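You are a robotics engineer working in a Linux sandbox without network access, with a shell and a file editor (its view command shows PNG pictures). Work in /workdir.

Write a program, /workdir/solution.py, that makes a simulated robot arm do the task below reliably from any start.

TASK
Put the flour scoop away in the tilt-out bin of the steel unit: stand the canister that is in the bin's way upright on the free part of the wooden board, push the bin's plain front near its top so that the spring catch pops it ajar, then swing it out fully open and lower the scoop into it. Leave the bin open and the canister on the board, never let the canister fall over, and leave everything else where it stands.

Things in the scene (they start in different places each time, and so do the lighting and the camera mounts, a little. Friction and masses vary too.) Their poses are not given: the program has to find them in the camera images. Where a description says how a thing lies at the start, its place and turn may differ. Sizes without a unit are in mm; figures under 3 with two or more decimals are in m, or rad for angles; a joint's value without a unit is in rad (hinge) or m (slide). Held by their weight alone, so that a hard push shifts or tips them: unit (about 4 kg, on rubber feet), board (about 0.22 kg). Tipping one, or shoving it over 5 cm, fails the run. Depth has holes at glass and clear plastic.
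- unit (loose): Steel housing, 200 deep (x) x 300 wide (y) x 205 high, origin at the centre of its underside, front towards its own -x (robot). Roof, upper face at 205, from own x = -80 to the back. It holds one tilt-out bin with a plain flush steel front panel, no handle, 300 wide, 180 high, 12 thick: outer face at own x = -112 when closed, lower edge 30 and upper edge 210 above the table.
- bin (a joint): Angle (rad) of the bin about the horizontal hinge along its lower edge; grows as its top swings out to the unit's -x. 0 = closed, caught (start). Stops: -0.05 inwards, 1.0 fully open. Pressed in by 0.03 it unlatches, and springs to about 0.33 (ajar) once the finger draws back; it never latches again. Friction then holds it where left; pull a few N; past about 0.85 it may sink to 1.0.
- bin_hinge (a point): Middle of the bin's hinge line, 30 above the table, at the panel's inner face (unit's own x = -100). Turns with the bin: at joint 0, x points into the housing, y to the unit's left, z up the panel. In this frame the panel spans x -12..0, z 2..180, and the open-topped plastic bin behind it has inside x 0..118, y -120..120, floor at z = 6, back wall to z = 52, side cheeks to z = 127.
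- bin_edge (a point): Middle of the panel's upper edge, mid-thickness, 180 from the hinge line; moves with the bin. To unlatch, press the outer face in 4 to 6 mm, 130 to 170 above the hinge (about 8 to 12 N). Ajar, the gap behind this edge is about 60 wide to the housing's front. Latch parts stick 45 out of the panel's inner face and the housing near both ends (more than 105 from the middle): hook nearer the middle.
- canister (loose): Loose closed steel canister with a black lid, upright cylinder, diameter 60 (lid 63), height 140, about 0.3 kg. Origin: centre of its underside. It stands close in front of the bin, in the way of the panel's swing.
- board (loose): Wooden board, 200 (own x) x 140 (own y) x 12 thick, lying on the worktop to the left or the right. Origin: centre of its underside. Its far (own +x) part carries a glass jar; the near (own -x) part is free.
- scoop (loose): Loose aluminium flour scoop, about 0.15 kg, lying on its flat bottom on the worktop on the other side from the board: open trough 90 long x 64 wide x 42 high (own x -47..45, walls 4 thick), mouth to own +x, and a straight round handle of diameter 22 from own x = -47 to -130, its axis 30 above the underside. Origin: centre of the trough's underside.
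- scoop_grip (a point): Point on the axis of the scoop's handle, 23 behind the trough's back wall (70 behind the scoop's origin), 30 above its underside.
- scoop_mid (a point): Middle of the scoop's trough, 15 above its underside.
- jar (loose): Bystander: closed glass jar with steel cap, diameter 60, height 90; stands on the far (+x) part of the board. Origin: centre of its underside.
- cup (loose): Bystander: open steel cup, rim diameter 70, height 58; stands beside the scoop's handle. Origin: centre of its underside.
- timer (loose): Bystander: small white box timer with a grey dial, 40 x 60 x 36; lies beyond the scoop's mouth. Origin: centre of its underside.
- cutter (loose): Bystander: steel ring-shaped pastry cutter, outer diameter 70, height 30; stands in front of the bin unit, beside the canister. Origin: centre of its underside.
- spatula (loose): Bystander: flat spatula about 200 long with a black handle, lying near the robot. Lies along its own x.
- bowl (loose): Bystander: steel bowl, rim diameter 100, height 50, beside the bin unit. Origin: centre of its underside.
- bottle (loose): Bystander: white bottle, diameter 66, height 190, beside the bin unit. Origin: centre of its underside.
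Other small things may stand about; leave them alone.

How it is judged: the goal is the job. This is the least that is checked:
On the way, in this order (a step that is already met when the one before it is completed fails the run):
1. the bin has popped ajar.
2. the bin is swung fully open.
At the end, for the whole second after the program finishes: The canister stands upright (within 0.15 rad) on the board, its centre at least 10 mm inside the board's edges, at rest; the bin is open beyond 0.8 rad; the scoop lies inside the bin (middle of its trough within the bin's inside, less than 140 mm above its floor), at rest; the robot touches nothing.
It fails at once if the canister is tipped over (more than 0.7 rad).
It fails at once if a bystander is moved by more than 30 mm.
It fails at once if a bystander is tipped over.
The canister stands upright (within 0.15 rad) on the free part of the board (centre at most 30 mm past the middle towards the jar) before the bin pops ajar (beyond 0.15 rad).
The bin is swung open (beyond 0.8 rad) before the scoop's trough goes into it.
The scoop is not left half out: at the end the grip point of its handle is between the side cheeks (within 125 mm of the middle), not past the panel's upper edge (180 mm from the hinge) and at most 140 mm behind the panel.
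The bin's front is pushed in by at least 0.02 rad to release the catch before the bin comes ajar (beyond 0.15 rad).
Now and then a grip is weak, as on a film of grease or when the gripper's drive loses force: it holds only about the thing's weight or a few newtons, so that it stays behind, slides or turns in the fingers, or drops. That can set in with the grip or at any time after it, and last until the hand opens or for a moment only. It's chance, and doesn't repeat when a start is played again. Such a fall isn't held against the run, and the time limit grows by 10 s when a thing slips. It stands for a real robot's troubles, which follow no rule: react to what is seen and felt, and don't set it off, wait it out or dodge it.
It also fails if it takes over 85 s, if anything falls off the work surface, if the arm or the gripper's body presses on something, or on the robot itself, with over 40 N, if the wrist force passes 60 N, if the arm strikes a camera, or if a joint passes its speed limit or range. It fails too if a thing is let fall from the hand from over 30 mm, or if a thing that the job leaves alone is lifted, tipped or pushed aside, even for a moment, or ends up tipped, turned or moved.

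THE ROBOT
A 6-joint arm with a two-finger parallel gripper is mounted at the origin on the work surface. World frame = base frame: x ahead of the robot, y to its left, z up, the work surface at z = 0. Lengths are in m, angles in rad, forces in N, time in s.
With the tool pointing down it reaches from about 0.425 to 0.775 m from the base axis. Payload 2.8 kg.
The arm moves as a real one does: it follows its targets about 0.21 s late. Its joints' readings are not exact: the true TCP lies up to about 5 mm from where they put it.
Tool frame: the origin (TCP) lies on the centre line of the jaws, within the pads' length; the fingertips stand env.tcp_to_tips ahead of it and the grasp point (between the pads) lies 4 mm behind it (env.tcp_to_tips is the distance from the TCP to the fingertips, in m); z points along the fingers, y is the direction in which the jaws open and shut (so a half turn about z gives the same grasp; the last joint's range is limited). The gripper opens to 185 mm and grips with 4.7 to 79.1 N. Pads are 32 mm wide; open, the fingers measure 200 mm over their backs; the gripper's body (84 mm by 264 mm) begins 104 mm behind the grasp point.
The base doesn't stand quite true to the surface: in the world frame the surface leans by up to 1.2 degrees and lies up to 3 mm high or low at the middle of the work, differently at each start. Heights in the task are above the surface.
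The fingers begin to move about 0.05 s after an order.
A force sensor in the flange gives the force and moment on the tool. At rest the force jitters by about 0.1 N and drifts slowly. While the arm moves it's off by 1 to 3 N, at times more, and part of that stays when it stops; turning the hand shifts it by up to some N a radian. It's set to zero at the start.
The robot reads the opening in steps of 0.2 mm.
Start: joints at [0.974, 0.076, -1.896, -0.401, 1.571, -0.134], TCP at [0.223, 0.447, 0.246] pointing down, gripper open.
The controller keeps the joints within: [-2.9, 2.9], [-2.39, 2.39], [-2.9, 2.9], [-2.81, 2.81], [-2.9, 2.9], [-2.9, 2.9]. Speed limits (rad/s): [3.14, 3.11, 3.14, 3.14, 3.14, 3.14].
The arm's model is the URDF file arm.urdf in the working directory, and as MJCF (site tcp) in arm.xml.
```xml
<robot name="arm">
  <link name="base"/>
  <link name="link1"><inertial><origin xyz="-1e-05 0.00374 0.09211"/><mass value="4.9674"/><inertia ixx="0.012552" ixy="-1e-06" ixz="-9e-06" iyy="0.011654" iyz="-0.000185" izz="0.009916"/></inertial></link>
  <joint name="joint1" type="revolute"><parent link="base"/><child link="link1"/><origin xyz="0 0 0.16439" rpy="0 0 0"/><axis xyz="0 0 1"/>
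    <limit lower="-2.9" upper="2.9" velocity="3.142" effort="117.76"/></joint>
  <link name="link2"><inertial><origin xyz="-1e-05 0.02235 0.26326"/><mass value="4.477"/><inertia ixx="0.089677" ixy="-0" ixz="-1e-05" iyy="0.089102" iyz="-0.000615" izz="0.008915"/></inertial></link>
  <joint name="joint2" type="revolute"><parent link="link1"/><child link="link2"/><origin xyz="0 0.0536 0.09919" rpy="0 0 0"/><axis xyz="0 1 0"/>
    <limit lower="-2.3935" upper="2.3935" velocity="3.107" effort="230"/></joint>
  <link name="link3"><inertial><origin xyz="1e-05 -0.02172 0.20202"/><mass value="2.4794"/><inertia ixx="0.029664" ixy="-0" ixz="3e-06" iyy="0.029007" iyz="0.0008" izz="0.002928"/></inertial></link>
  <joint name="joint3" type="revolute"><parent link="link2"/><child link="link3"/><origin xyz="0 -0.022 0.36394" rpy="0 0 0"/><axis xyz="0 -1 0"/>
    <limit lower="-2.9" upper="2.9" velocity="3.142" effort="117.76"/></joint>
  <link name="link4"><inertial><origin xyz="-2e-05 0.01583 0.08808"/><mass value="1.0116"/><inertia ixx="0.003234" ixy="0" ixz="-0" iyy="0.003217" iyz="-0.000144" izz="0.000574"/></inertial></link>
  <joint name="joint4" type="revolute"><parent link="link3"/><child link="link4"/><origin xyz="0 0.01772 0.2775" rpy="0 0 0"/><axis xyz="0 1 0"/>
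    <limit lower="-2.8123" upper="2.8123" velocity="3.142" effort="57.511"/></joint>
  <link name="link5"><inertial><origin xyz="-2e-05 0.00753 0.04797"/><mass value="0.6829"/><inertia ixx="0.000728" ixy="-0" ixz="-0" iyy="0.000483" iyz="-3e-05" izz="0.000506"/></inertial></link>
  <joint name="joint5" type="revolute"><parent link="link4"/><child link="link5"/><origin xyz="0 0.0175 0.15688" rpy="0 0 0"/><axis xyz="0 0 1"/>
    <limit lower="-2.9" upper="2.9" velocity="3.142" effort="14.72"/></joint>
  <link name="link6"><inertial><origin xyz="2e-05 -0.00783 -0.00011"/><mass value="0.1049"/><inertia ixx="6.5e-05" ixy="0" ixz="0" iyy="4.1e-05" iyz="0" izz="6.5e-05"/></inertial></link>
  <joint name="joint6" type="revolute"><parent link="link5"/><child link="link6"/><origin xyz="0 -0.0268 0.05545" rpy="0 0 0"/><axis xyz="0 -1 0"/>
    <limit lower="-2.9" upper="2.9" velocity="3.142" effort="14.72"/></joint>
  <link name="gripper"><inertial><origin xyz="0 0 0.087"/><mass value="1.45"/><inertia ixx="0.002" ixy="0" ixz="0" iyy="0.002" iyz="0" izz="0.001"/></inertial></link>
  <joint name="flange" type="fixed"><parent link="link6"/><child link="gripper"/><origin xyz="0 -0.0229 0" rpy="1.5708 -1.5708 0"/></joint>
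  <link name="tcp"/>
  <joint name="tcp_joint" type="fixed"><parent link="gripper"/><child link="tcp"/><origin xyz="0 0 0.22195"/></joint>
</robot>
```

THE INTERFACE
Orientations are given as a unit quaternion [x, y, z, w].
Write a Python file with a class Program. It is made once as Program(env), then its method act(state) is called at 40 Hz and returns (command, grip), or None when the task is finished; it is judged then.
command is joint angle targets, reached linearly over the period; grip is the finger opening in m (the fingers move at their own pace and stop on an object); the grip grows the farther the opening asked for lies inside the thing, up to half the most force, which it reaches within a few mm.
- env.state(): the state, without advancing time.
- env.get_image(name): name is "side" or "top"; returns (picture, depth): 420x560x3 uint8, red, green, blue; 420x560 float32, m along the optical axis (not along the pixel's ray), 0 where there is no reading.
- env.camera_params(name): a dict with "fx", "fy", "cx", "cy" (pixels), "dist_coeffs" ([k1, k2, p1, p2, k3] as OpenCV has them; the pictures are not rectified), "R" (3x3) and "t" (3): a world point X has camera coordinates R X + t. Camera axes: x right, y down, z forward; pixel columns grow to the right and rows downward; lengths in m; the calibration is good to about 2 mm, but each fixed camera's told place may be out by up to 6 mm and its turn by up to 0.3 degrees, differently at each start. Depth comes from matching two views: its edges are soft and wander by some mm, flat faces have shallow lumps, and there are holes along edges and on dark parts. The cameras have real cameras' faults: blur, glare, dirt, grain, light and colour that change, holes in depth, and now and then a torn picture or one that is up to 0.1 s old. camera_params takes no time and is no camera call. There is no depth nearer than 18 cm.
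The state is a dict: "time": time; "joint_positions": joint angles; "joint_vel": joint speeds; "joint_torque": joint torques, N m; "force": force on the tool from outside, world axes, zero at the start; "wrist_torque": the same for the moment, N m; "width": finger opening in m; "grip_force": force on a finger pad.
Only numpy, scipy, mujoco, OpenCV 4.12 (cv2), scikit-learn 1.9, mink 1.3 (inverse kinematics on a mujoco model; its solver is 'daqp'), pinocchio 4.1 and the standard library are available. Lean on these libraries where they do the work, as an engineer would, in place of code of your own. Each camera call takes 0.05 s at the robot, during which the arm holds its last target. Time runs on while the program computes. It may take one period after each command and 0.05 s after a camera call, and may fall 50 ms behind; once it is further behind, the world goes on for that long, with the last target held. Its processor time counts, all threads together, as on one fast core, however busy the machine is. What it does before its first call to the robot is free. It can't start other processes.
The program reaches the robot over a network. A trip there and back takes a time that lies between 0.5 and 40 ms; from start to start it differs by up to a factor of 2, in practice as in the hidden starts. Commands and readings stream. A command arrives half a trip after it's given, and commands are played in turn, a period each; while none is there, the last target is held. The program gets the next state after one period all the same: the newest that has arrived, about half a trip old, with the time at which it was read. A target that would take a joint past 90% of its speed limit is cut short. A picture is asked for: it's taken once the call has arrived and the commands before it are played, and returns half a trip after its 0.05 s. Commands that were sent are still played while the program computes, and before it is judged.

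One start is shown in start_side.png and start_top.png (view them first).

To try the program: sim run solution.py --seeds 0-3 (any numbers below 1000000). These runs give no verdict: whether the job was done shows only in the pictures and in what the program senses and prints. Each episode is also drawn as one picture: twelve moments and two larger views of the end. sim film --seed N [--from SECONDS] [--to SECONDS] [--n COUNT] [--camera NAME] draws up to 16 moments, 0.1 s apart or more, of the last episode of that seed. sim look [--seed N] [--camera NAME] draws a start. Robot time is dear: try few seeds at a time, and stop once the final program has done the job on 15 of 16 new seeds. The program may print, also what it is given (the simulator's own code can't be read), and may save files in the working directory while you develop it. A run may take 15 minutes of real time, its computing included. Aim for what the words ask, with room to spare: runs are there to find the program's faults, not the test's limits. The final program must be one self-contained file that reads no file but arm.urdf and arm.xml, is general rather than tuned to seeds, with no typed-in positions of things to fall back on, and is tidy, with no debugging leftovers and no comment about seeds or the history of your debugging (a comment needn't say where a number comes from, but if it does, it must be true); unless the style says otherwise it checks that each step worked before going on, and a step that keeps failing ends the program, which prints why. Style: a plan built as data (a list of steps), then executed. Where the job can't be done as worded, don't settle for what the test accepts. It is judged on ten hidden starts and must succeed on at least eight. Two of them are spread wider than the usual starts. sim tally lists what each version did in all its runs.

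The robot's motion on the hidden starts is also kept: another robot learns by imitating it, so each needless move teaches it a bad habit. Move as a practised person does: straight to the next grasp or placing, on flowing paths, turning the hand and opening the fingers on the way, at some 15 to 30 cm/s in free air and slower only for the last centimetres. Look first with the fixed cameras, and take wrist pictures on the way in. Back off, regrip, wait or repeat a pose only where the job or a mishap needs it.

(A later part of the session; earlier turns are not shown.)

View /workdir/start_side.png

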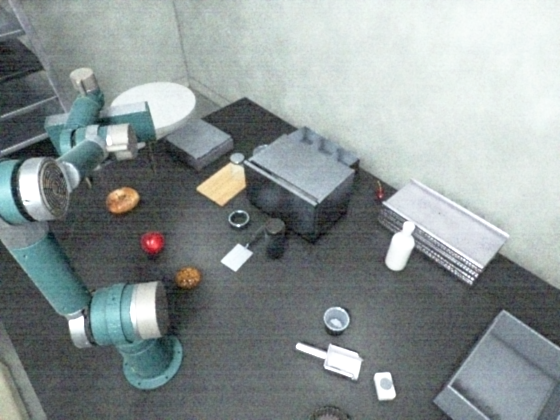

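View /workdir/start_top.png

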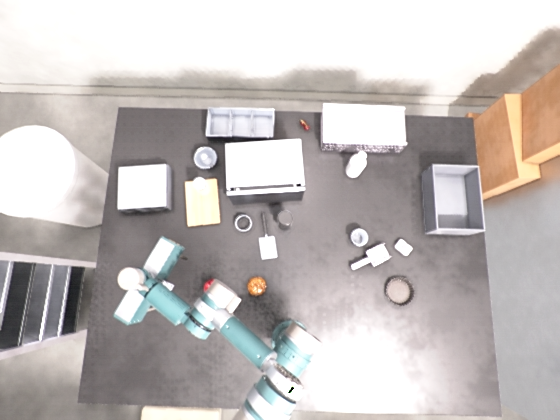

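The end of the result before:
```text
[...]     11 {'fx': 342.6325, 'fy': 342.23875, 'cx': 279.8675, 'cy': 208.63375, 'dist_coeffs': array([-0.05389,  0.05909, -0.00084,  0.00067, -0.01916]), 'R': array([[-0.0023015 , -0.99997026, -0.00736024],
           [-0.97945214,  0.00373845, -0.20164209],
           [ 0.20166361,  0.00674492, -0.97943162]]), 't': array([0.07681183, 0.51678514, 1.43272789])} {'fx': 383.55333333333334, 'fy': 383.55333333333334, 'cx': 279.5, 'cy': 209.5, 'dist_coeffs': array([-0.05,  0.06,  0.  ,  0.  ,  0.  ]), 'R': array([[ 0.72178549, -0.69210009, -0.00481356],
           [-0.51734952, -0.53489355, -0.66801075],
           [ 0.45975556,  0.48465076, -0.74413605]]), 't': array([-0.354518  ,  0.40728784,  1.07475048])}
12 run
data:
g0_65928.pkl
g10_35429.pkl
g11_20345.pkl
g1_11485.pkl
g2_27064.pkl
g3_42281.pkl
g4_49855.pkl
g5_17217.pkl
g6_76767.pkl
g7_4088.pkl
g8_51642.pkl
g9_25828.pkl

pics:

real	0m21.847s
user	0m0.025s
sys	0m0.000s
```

```bash
cd /workdir; python3 - <<'E'
import glob,os
m={0:0,3:1,1:2,2:3,5:4,4:5,7:6,6:7,9:8,8:9,10:10,11:11}
for f in glob.glob('data/g*.pkl'):
    n=int(os.path.basename(f)[1:].split('_')[0]); os.rename(f,'data/s%d.pkl'%m[n])
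E
cat > dev/view.py <<'E'
import pickle,numpy as np,cv2
for cam in('top','side'):
    ims=[]
    for s in range(12):
        d=pickle.load(open(f'data/s{s}.pkl','rb'))
        im=np.mean([x[0] for x in d[cam]],0).astype(np.uint8)[:,:,::-1].copy()
        im=im[80:380,80:500] if cam=='top' else im[90:420,100:520]
        im=cv2.resize(im,None,fx=1.2,fy=1.2)
        cv2.putText(im,str(s),(5,20),0,.7,(0,0,255),2); ims.append(im)
    cv2.imwrite(f'pics/all_{cam}.png',np.vstack([np.hstack(ims[i:i+4]) for i in(0,4,8)]))
E
python3 dev/view.py
```

View /workdir/pics/all_top.png

View /workdir/pics/all_side.png

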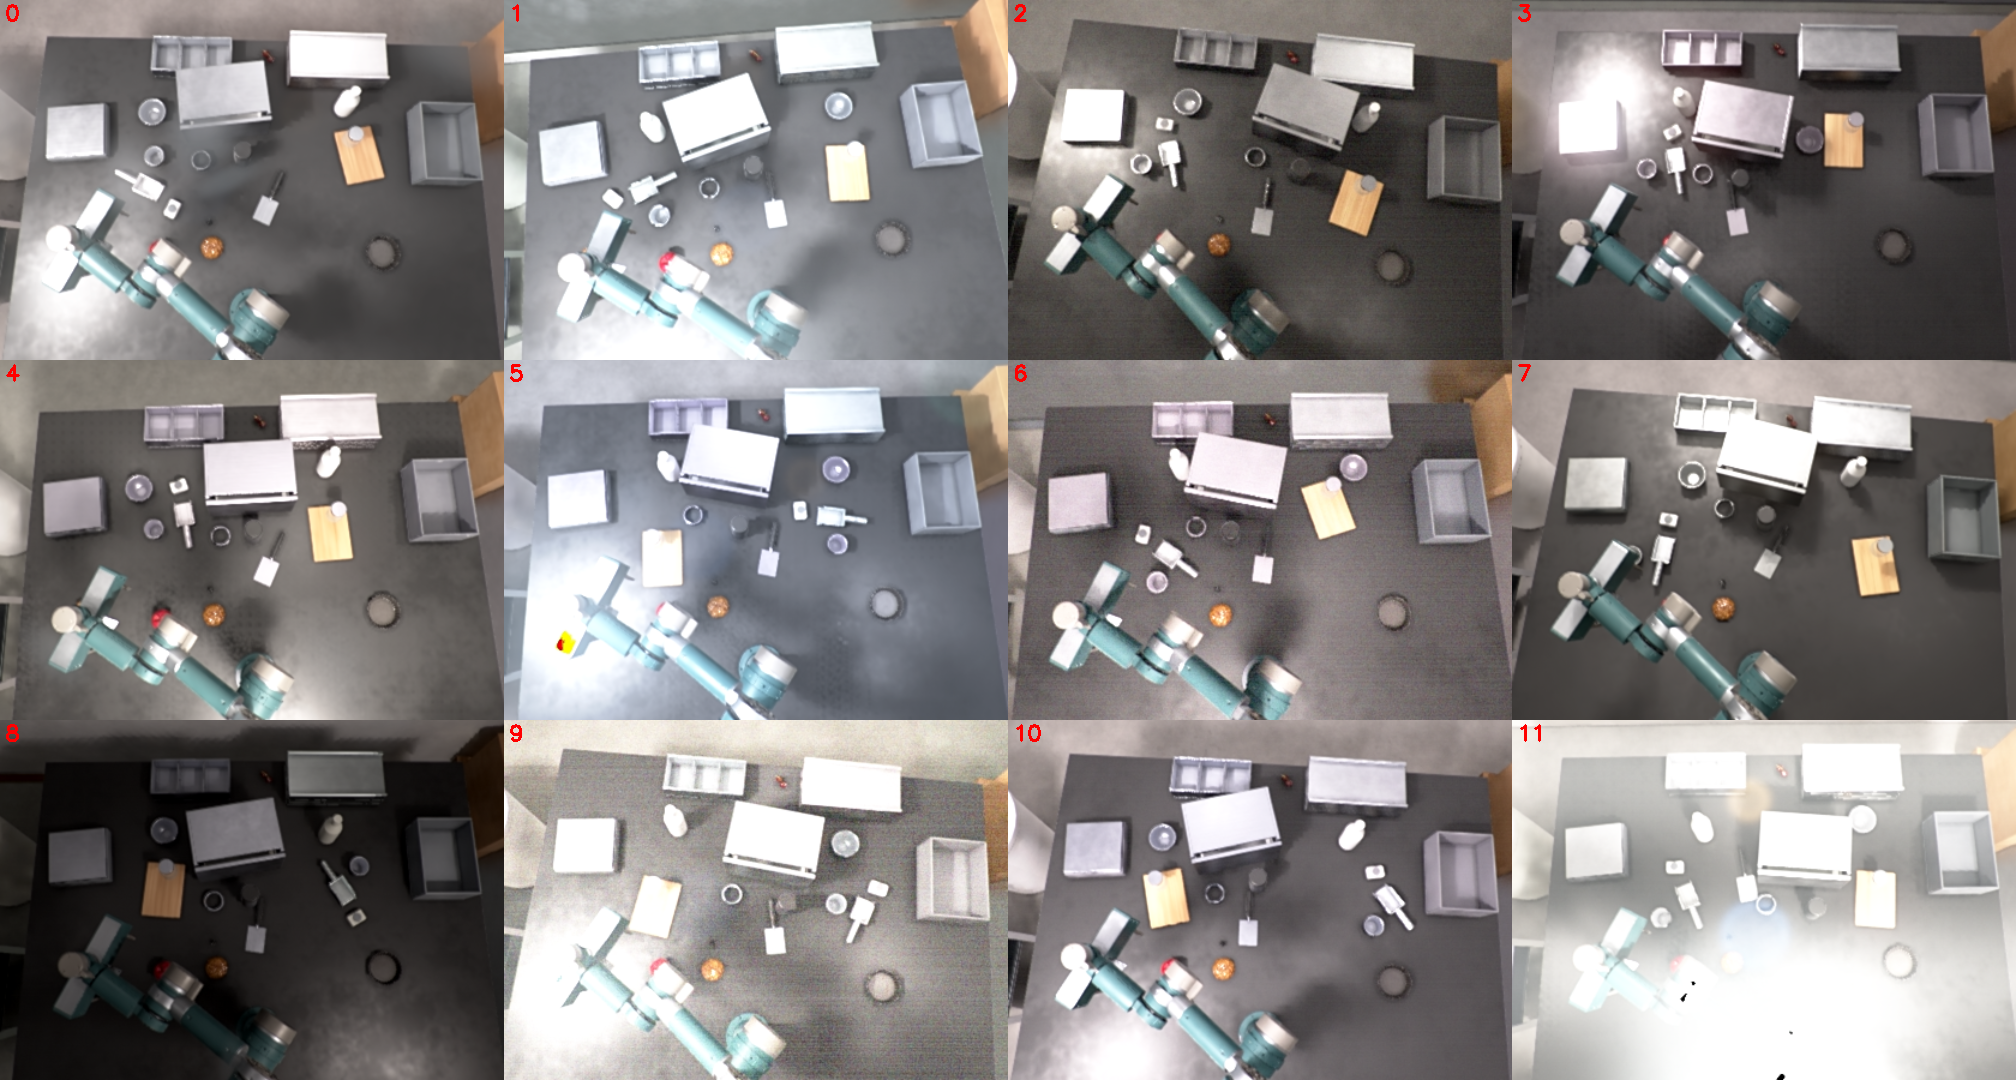

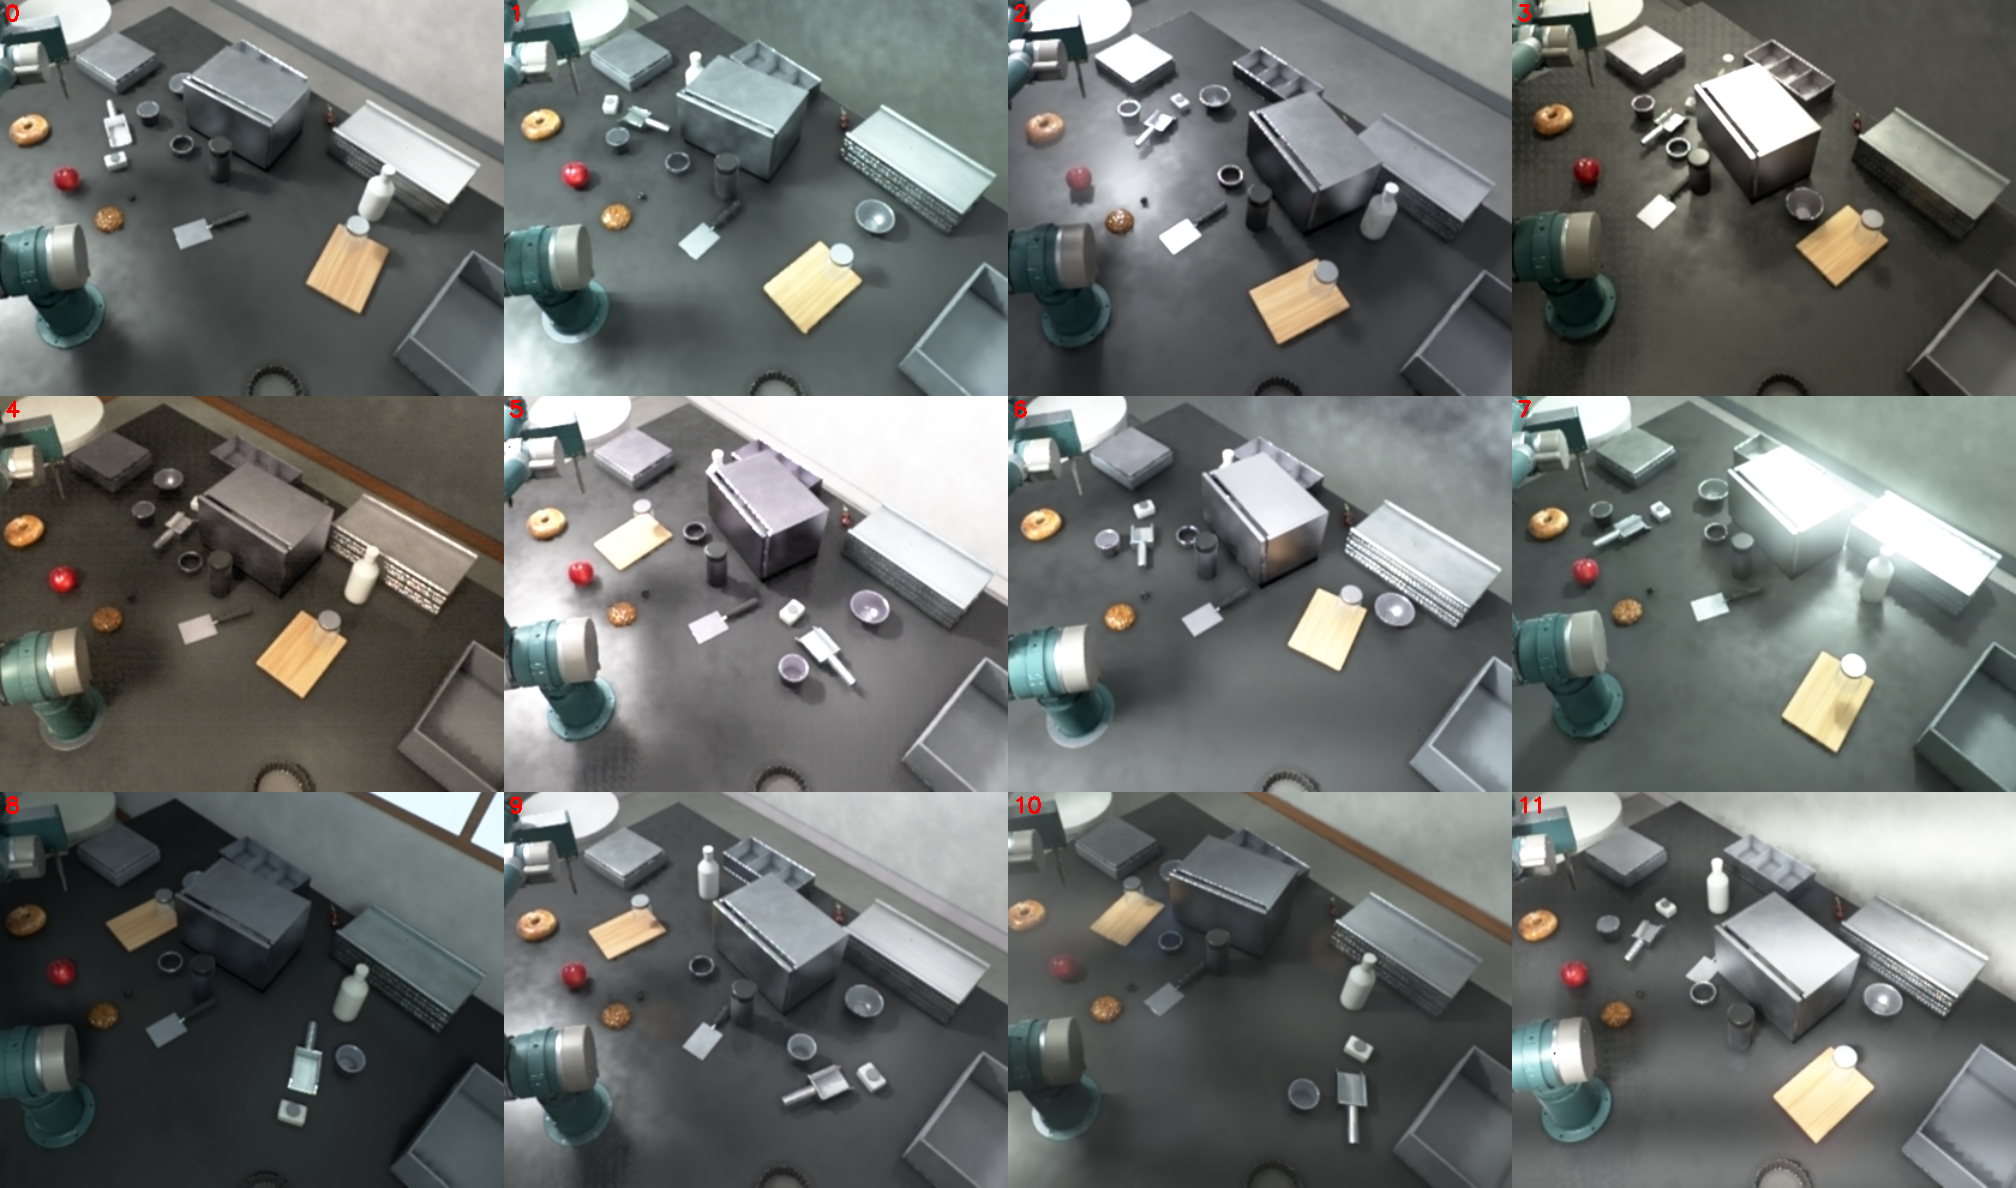

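```bash
cd /workdir; cat > dev/hm.py <<'E'
import pickle,numpy as np,cv2,sys,warnings
warnings.simplefilter('ignore')
def cloud(p,dep):
    K=np.array([[p['fx'],0,p['cx']],[0,p['fy'],p['cy']],[0,0,1]])
    u,v=np.meshgrid(np.arange(560.),np.arange(420.))
    n=cv2.undistortPoints(np.stack([u,v],-1).reshape(-1,1,2),K,p['dist_coeffs']).reshape(420,560,2)
    c=np.dstack([n,np.ones((420,560))])*dep[...,None]
    return (c-p['t'])@p['R']
def load(s,cam,n=5):
    d=pickle.load(open(f'data/s{s}.pkl','rb'))
    D=np.array([x[1] for x in d[cam][:n]]);D[D==0]=np.nan
    return cloud(d[cam+'_p'],np.nanmedian(D,0)),D,np.mean([x[0] for x in d[cam]],0)
def plane(P):
    Q=P.reshape(-1,3);Q=Q[np.isfinite(Q[:,0])];Q=Q[(Q[:,0]>.1)&(Q[:,0]<.85)&(abs(Q[:,1])<.55)&(abs(Q[:,2])<.04)]
    A=np.c_[Q[:,:2],np.ones(len(Q))];m=np.ones(len(Q),bool)
    for t in(.015,.008,.005,.004):
        c=np.linalg.lstsq(A[m],Q[m,2],rcond=None)[0];r=Q[:,2]-A@c;m=abs(r)<t
    return c,r[m].std()
if __name__=='__main__':
  rows=[]
  for s in map(int,sys.argv[1:]):
    row=[]
    for cam in('top','side'):
        P,D,im=load(s,cam);c,sd=plane(P)
        print(s,cam,c.round(4),sd.round(4),np.nanmedian(np.nanstd(D,0)))
        h=P[...,2]-P[...,:2]@c[:2]-c[2]
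        g=cv2.applyColorMap((np.sqrt(np.clip(np.nan_to_num(h+.005)/.25,0,1))*255).astype(np.uint8),cv2.COLORMAP_TURBO);g[np.isnan(h)]=0
        g=g[100:320,130:450] if cam=='top' else g[130:350+60,130:450+87]
        row.append(cv2.resize(g,(960,660),interpolation=0))
    rows.append(np.hstack(row))
  cv2.imwrite('pics/hm.png',np.vstack(rows))
E
python3 dev/hm.py 0 8; cp pics/hm.png pics/hm2.png;  python3 dev/hm.py 3 11
```

View /workdir/pics/hm2.png

View /workdir/pics/hm.png

```text
0 top [-0.0029  0.0105  0.0037] 0.0021 0.0054823635
0 side [-0.0049  0.013  -0.0027] 0.0018 0.0034857984
8 top [-0.008  -0.0023  0.009 ] 0.0021 0.0048511717
8 side [-0.0083 -0.0041  0.0013] 0.0018 0.002946793
3 top [ 0.0189  0.0013 -0.008 ] 0.0021 0.005369518
3 side [ 0.0218  0.0019 -0.0157] 0.0018 0.0032149074
11 top [ 0.0057 -0.0073 -0.0053] 0.0021 0.005498153
11 side [ 0.0099 -0.0051 -0.0038] 0.0018 0.0033924952
```

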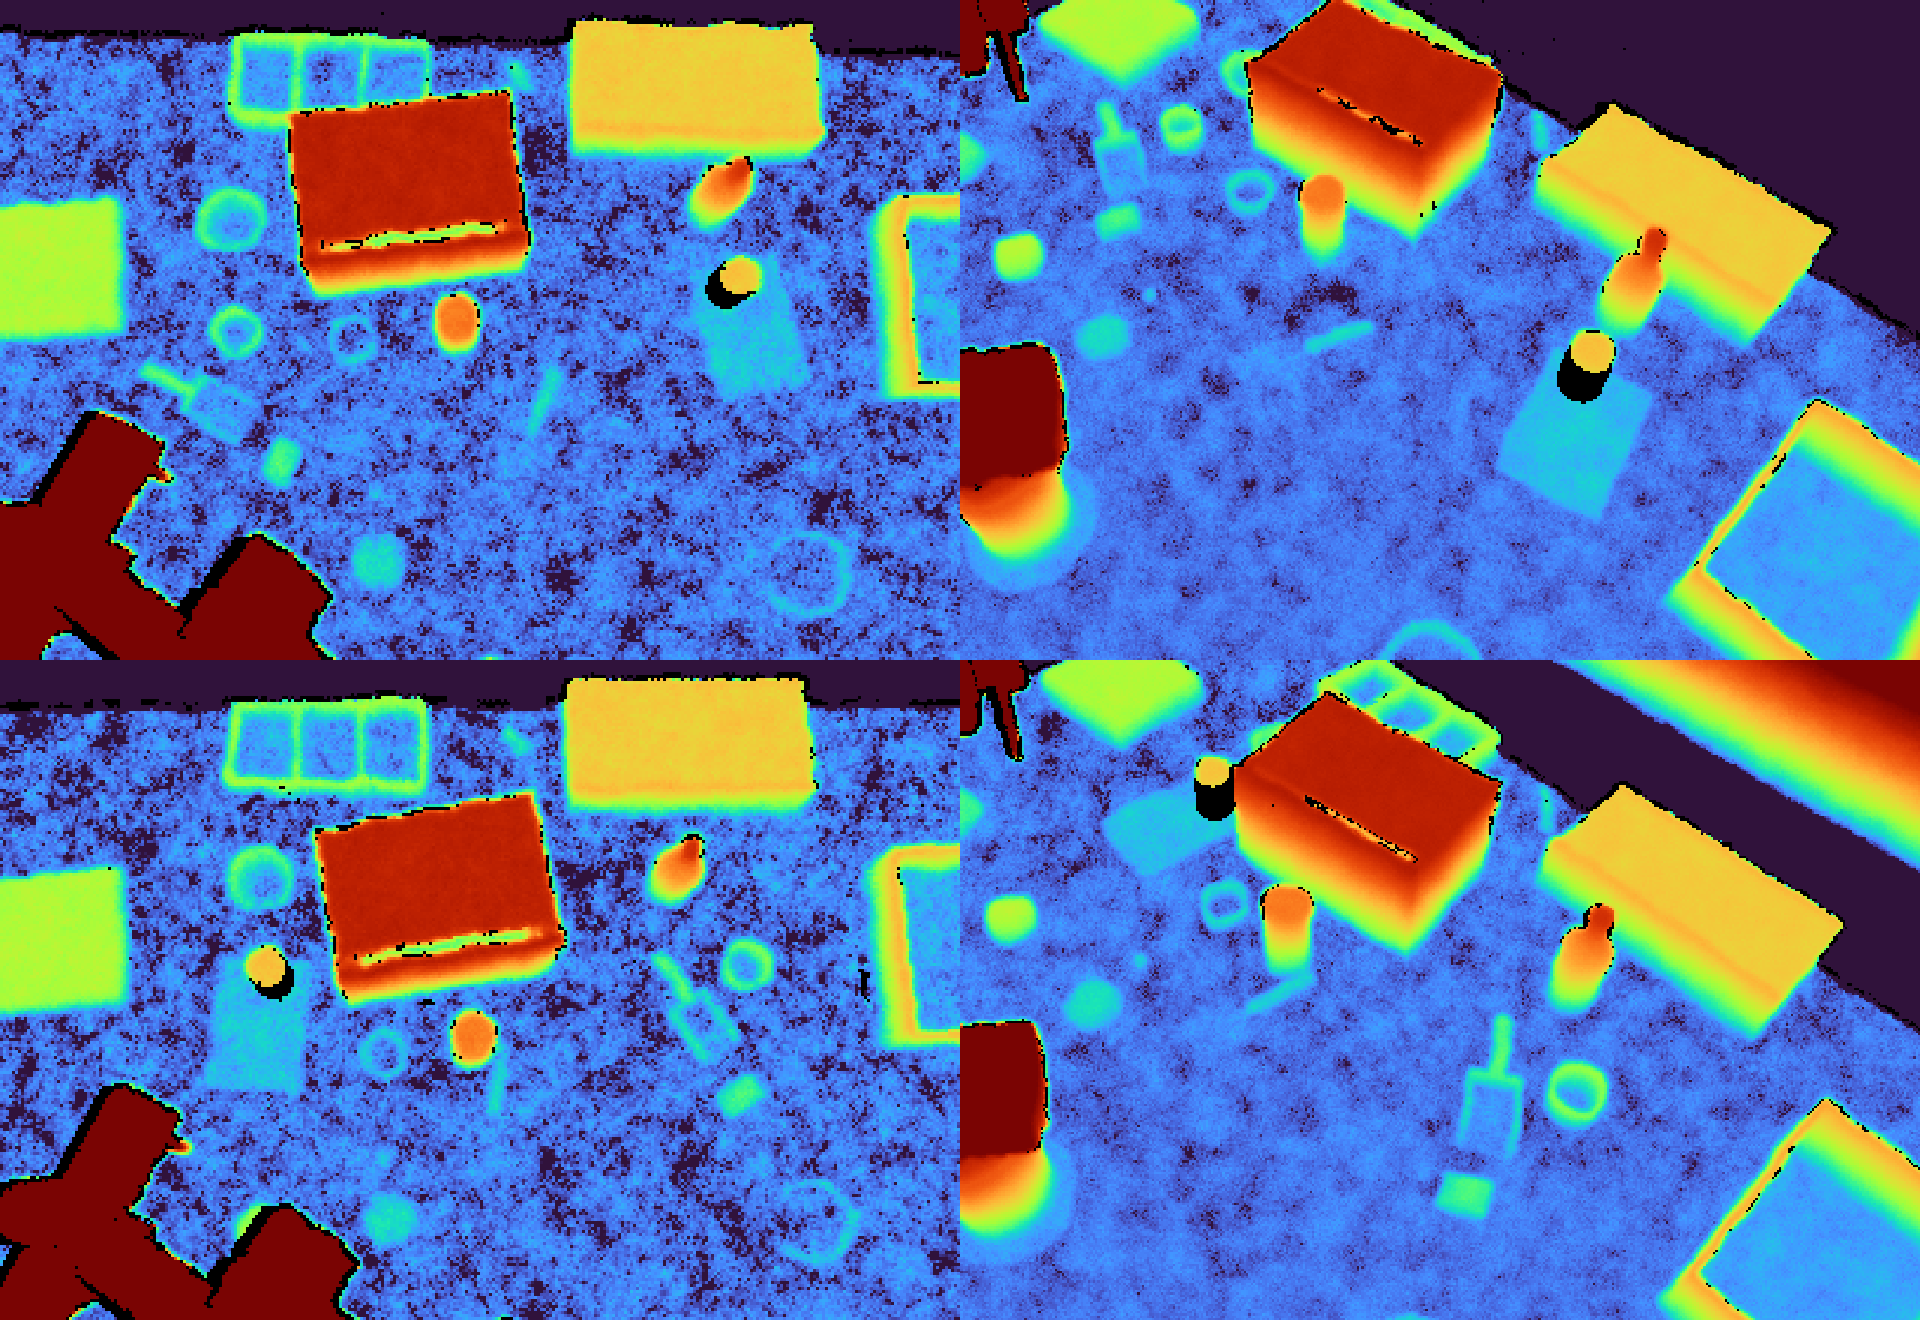

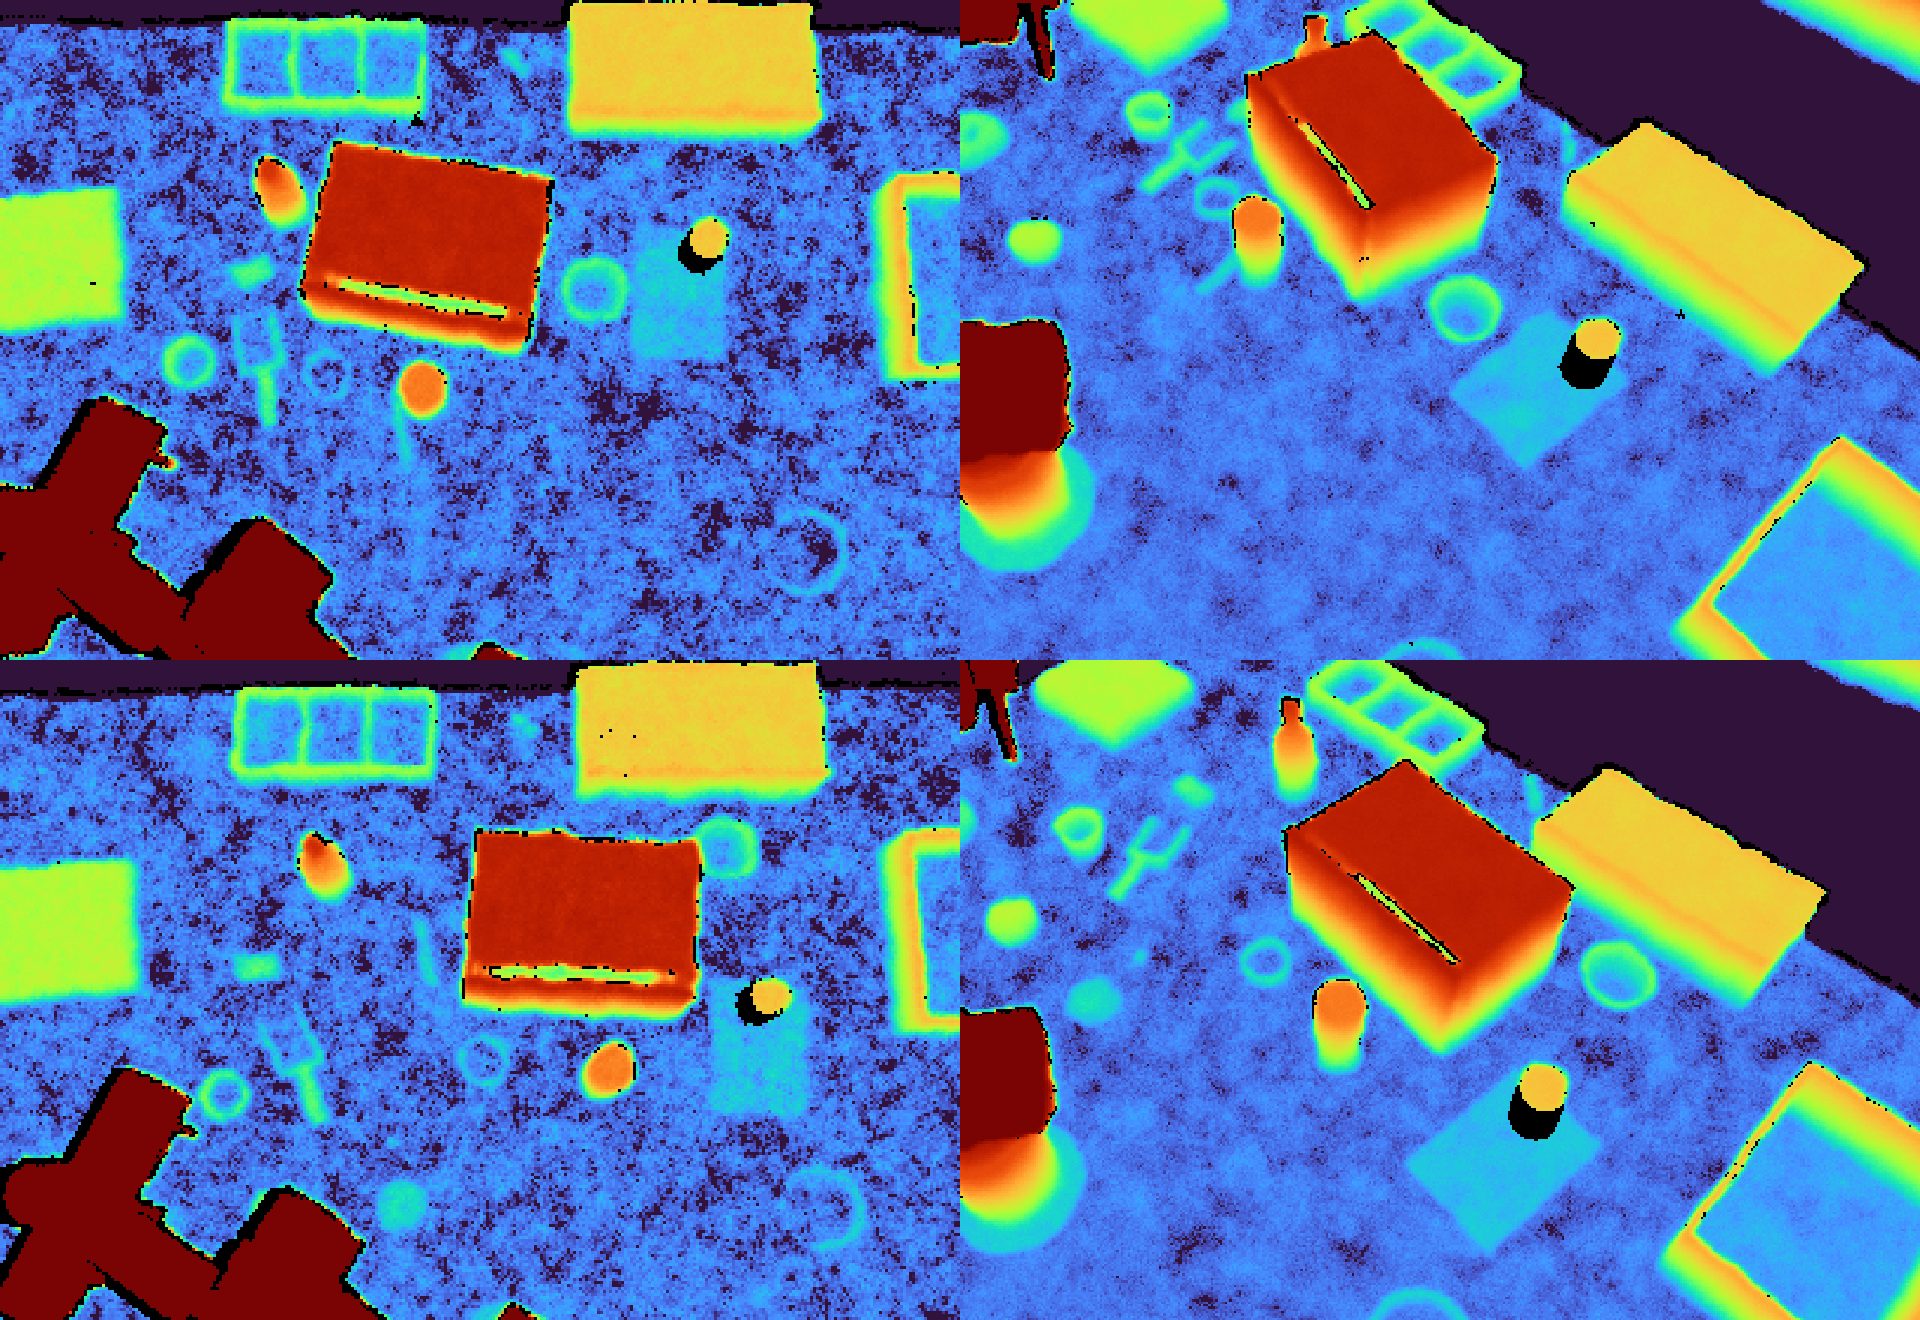

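```bash
cd /workdir; cat > dev/p1.py <<'E'
import sys; sys.path.insert(0,'dev')
from hm import *
from scipy import ndimage as ni, optimize as op
np.set_printoptions(precision=4,suppress=True,linewidth=200)
for s in range(12):
  for cam in('top','side'):
    P,D,im=load(s,cam,3);c,sd=plane(P)
    n=np.array([-c[0],-c[1],1]);n/=np.linalg.norm(n);ex=np.cross([0,1,0],n);ex/=np.linalg.norm(ex);R=np.array([ex,np.cross(n,ex),n])
    z0=c[0]*.55+c[2]
    Q=(P-[.55,0,z0])@R.T+[.55,0,0];h=Q[...,2]
    ws=(Q[...,0]>.3)&(Q[...,0]<1)&(abs(Q[...,1])<.6)
    l,k=ni.label(ni.binary_closing(ws&(h>.197)&(h<.22),iterations=3));big=np.argmax(np.bincount(l.ravel())[1:])+1
    q=Q[(l==big)&(h>.197)];(cx,cy),(w,hh),a=cv2.minAreaRect(q[:,:2].astype('f')*1000)
    a=np.radians((a+45)%90-45);cen=np.array([cx,cy])/1000
    A=Q[ws&np.isfinite(h)]
    def loc(p,X): d=X[:,:2]-p[:2];return np.c_[d@[np.cos(p[2]),np.sin(p[2])],d@[-np.sin(p[2]),np.cos(p[2])],X[:,2]]
    p=np.r_[cen+.006*np.array([np.cos(a),np.sin(a)]),a];L=loc(p,A)
    F=A[(abs(L[:,0]+.112)<.015)&(abs(L[:,1])<.13)&(L[:,2]>.05)&(L[:,2]<.18)]
    S=A[(abs(L[:,1]+.15)<.015)&(abs(L[:,0])<.08)&(L[:,2]>.05)&(L[:,2]<.18)]
    r=op.least_squares(lambda x:np.r_[loc(x,F)[:,0]+.112,loc(x,S)[:,1]+.15 if len(S)>100 else [(x[1]-p[1])]],p,loss='soft_l1',f_scale=.002)
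    L2=loc(r.x,A); m=(L2[:,0]<-.14)&(L2[:,0]>-.3)&(abs(L2[:,1])<.2)&(abs(L2[:,2]-.14)<.007)
    can=A[m].mean(0)
    print(s,cam[0],'z0 %.4f'%z0,c[:2],'rect',p,'%.0f %.0f'%(w,hh),'roof %.4f'%np.median(q[:,2]),'face',r.x-p,'can',can,m.sum(),L2[m].mean(0)[:2])
E
python3 dev/p1.py
python3 - <<'E'
import pickle,numpy as np,cv2
d=pickle.load(open('/workdir/data/s2.pkl','rb'))
for c in('top','side'):p=d[c+'_p'];print(-p['R'].T@p['t'])
im=np.mean([x[0] for x in d['side']],0).astype(np.uint8)[:,:,::-1]
cv2.imwrite('/workdir/pics/z.png',cv2.resize(im[40:400,0:420],None,fx=3,fy=3,interpolation=cv2.INTER_CUBIC))
E
```

View /workdir/pics/z.png

```text
0 t z0 0.0021 [-0.0029  0.0102] rect [0.7194 0.1189 0.1299] 212 291 roof 0.2048 face [ 0.0023 -0.      0.0224] can [0.5353 0.0468 0.1384] 114 [-0.1952 -0.0429]
0 s z0 -0.0053 [-0.0047  0.0129] rect [0.7162 0.1214 0.1353] 214 311 roof 0.2054 face [ 0.0035 -0.0016 -0.0028] can [0.5323 0.0431 0.1389] 169 [-0.1958 -0.0513]
1 t z0 -0.0100 [-0.0167  0.0034] rect [0.6574 0.1315 0.2709] 214 294 roof 0.2043 face [ 0.0026  0.     -0.0043] can [0.4881 0.0205 0.1395] 107 [-0.195  -0.0618]
1 s z0 -0.0037 [-0.0186 -0.0005] rect [0.6598 0.1222 0.2615] 219 304 roof 0.2044 face [0.0006 0.0005 0.0103] can [0.4898 0.009  0.1394] 193 [-0.1949 -0.0637]
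2 t z0 -0.0009 [0.0041 0.0148] rect [ 0.6925 -0.0927 -0.2514] 291 214 roof 0.2052 face [ 0.0051 -0.      0.0111] can [ 0.4935 -0.0947  0.1391] 117 [-0.1977 -0.0506]
2 s z0 0.0012 [0.0074 0.0153] rect [ 0.6989 -0.0902 -0.2488] 303 218 roof 0.2049 face [0.0017 0.0005 0.0061] can [ 0.4962 -0.0987  0.1392] 207 [-0.1963 -0.0578]
3 t z0 0.0026 [0.0196 0.0012] rect [ 0.6172  0.0774 -0.1716] 294 213 roof 0.2041 face [ 0.0021  0.     -0.0102] can [0.4231 0.0845 0.1384] 127 [-0.1942 -0.0285]
3 s z0 -0.0037 [0.0218 0.002 ] rect [ 0.6252  0.0838 -0.1811] 305 218 roof 0.2047 face [ 0.0001 -0.0004  0.0036] can [0.4232 0.085  0.139 ] 192 [-0.1991 -0.0341]
4 t z0 -0.0053 [-0.0125 -0.0027] rect [0.6977 0.0085 0.0168] 184 294 roof 0.2050 face [-0.0129  0.      0.0098] can [0.4917 0.0026 0.139 ] 102 [-0.1931 -0.0007]
4 s z0 0.0005 [-0.0128 -0.0017] rect [0.6832 0.0092 0.0425] 220 303 roof 0.2042 face [ 0.0004 -0.0004 -0.0139] can [ 0.4913 -0.0049  0.1369] 189 [-0.1927 -0.0081]
5 t z0 -0.0035 [-0.0002  0.0169] rect [ 0.7025  0.09   -0.2004] 294 215 roof 0.2048 face [ 0.0017  0.     -0.0214] can [0.4887 0.0639 0.1376] 116 [-0.2045 -0.0728]
5 s z0 0.0029 [0.002  0.0203] rect [ 0.7021  0.0926 -0.1958] 310 214 roof 0.2043 face [ 0.003  -0.0017 -0.0102] can [0.4813 0.0575 0.1374] 161 [-0.2123 -0.0786]
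6 t z0 -0.0020 [-0.0121  0.0008] rect [ 0.6849  0.0869 -0.1962] 298 213 roof 0.2051 face [ 0.0036  0.     -0.0107] can [0.4852 0.1058 0.1397] 119 [-0.2029 -0.0232]
6 s z0 0.0067 [-0.0107  0.0025] rect [ 0.6843  0.0871 -0.1998] 304 215 roof 0.2051 face [ 0.0029  0.0015 -0.011 ] can [0.4827 0.1055 0.1383] 174 [-0.2035 -0.0263]
7 t z0 0.0022 [0.0115 0.0149] rect [ 0.7332  0.0403 -0.1543] 293 215 roof 0.2053 face [ 0.0033  0.     -0.0072] can [0.5313 0.0242 0.1399] 119 [-0.2    -0.0488]
7 s z0 0.0024 [0.0105 0.0161] rect [ 0.7302  0.0464 -0.1806] 307 214 roof 0.2046 face [ 0.0027 -0.0031  0.0184] can [0.5281 0.0282 0.1384] 186 [-0.1997 -0.048 ]
8 t z0 0.0049 [-0.0073 -0.0024] rect [0.6709 0.0791 0.1628] 175 286 roof 0.2040 face [-0.0037 -0.     -0.075 ] can [0.4557 0.027  0.1372] 96 [-0.2152 -0.0333]
8 s z0 -0.0033 [-0.0084 -0.004 ] rect [0.6541 0.0755 0.1571] 218 306 roof 0.2050 face [ 0.0015 -0.0013  0.0224] can [0.4553 0.0188 0.1387] 211 [-0.207  -0.0188]
9 t z0 -0.0026 [-0.0128 -0.0083] rect [ 0.6797 -0.0246 -0.1172] 295 175 roof 0.2048 face [-0.012   0.     -0.0182] can [ 0.4622 -0.0838  0.1393] 115 [-0.1955 -0.0864]
9 s z0 -0.0044 [-0.0158 -0.0029] rect [ 0.6528 -0.0174 -0.1126] 305 216 roof 0.2038 face [-0.      0.0003  0.0053] can [ 0.4479 -0.0838  0.1376] 211 [-0.1965 -0.0883]
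10 t z0 -0.0008 [-0.0175  0.013 ] rect [0.6882 0.1539 0.2816] 217 292 roof 0.2040 face [ 0.0005  0.     -0.0175] can [0.5193 0.0502 0.1378] 103 [-0.1905 -0.0559]
10 s z0 0.0015 [-0.0151  0.0099] rect [0.6946 0.161  0.2698] 219 306 roof 0.2057 face [-0.0002 -0.0004  0.0057] can [0.5209 0.0516 0.1396] 200 [-0.1966 -0.0578]
11 t z0 -0.0021 [ 0.0056 -0.0073] rect [ 0.591  -0.1023 -0.0635] 291 211 roof 0.2037 face [ 0.0026 -0.      0.0045] can [ 0.3893 -0.1395  0.1376] 106 [-0.2018 -0.0492]
11 s z0 0.0017 [ 0.0098 -0.0053] rect [ 0.6017 -0.0967 -0.0689] 309 218 roof 0.2054 face [ 0.0021 -0.0037 -0.0012] can [ 0.3974 -0.146   0.1392] 262 [-0.2028 -0.06  ]
[0.21040409 0.02552619 1.47806352]
[-0.0382332  -0.54796748  1.06170606]
```

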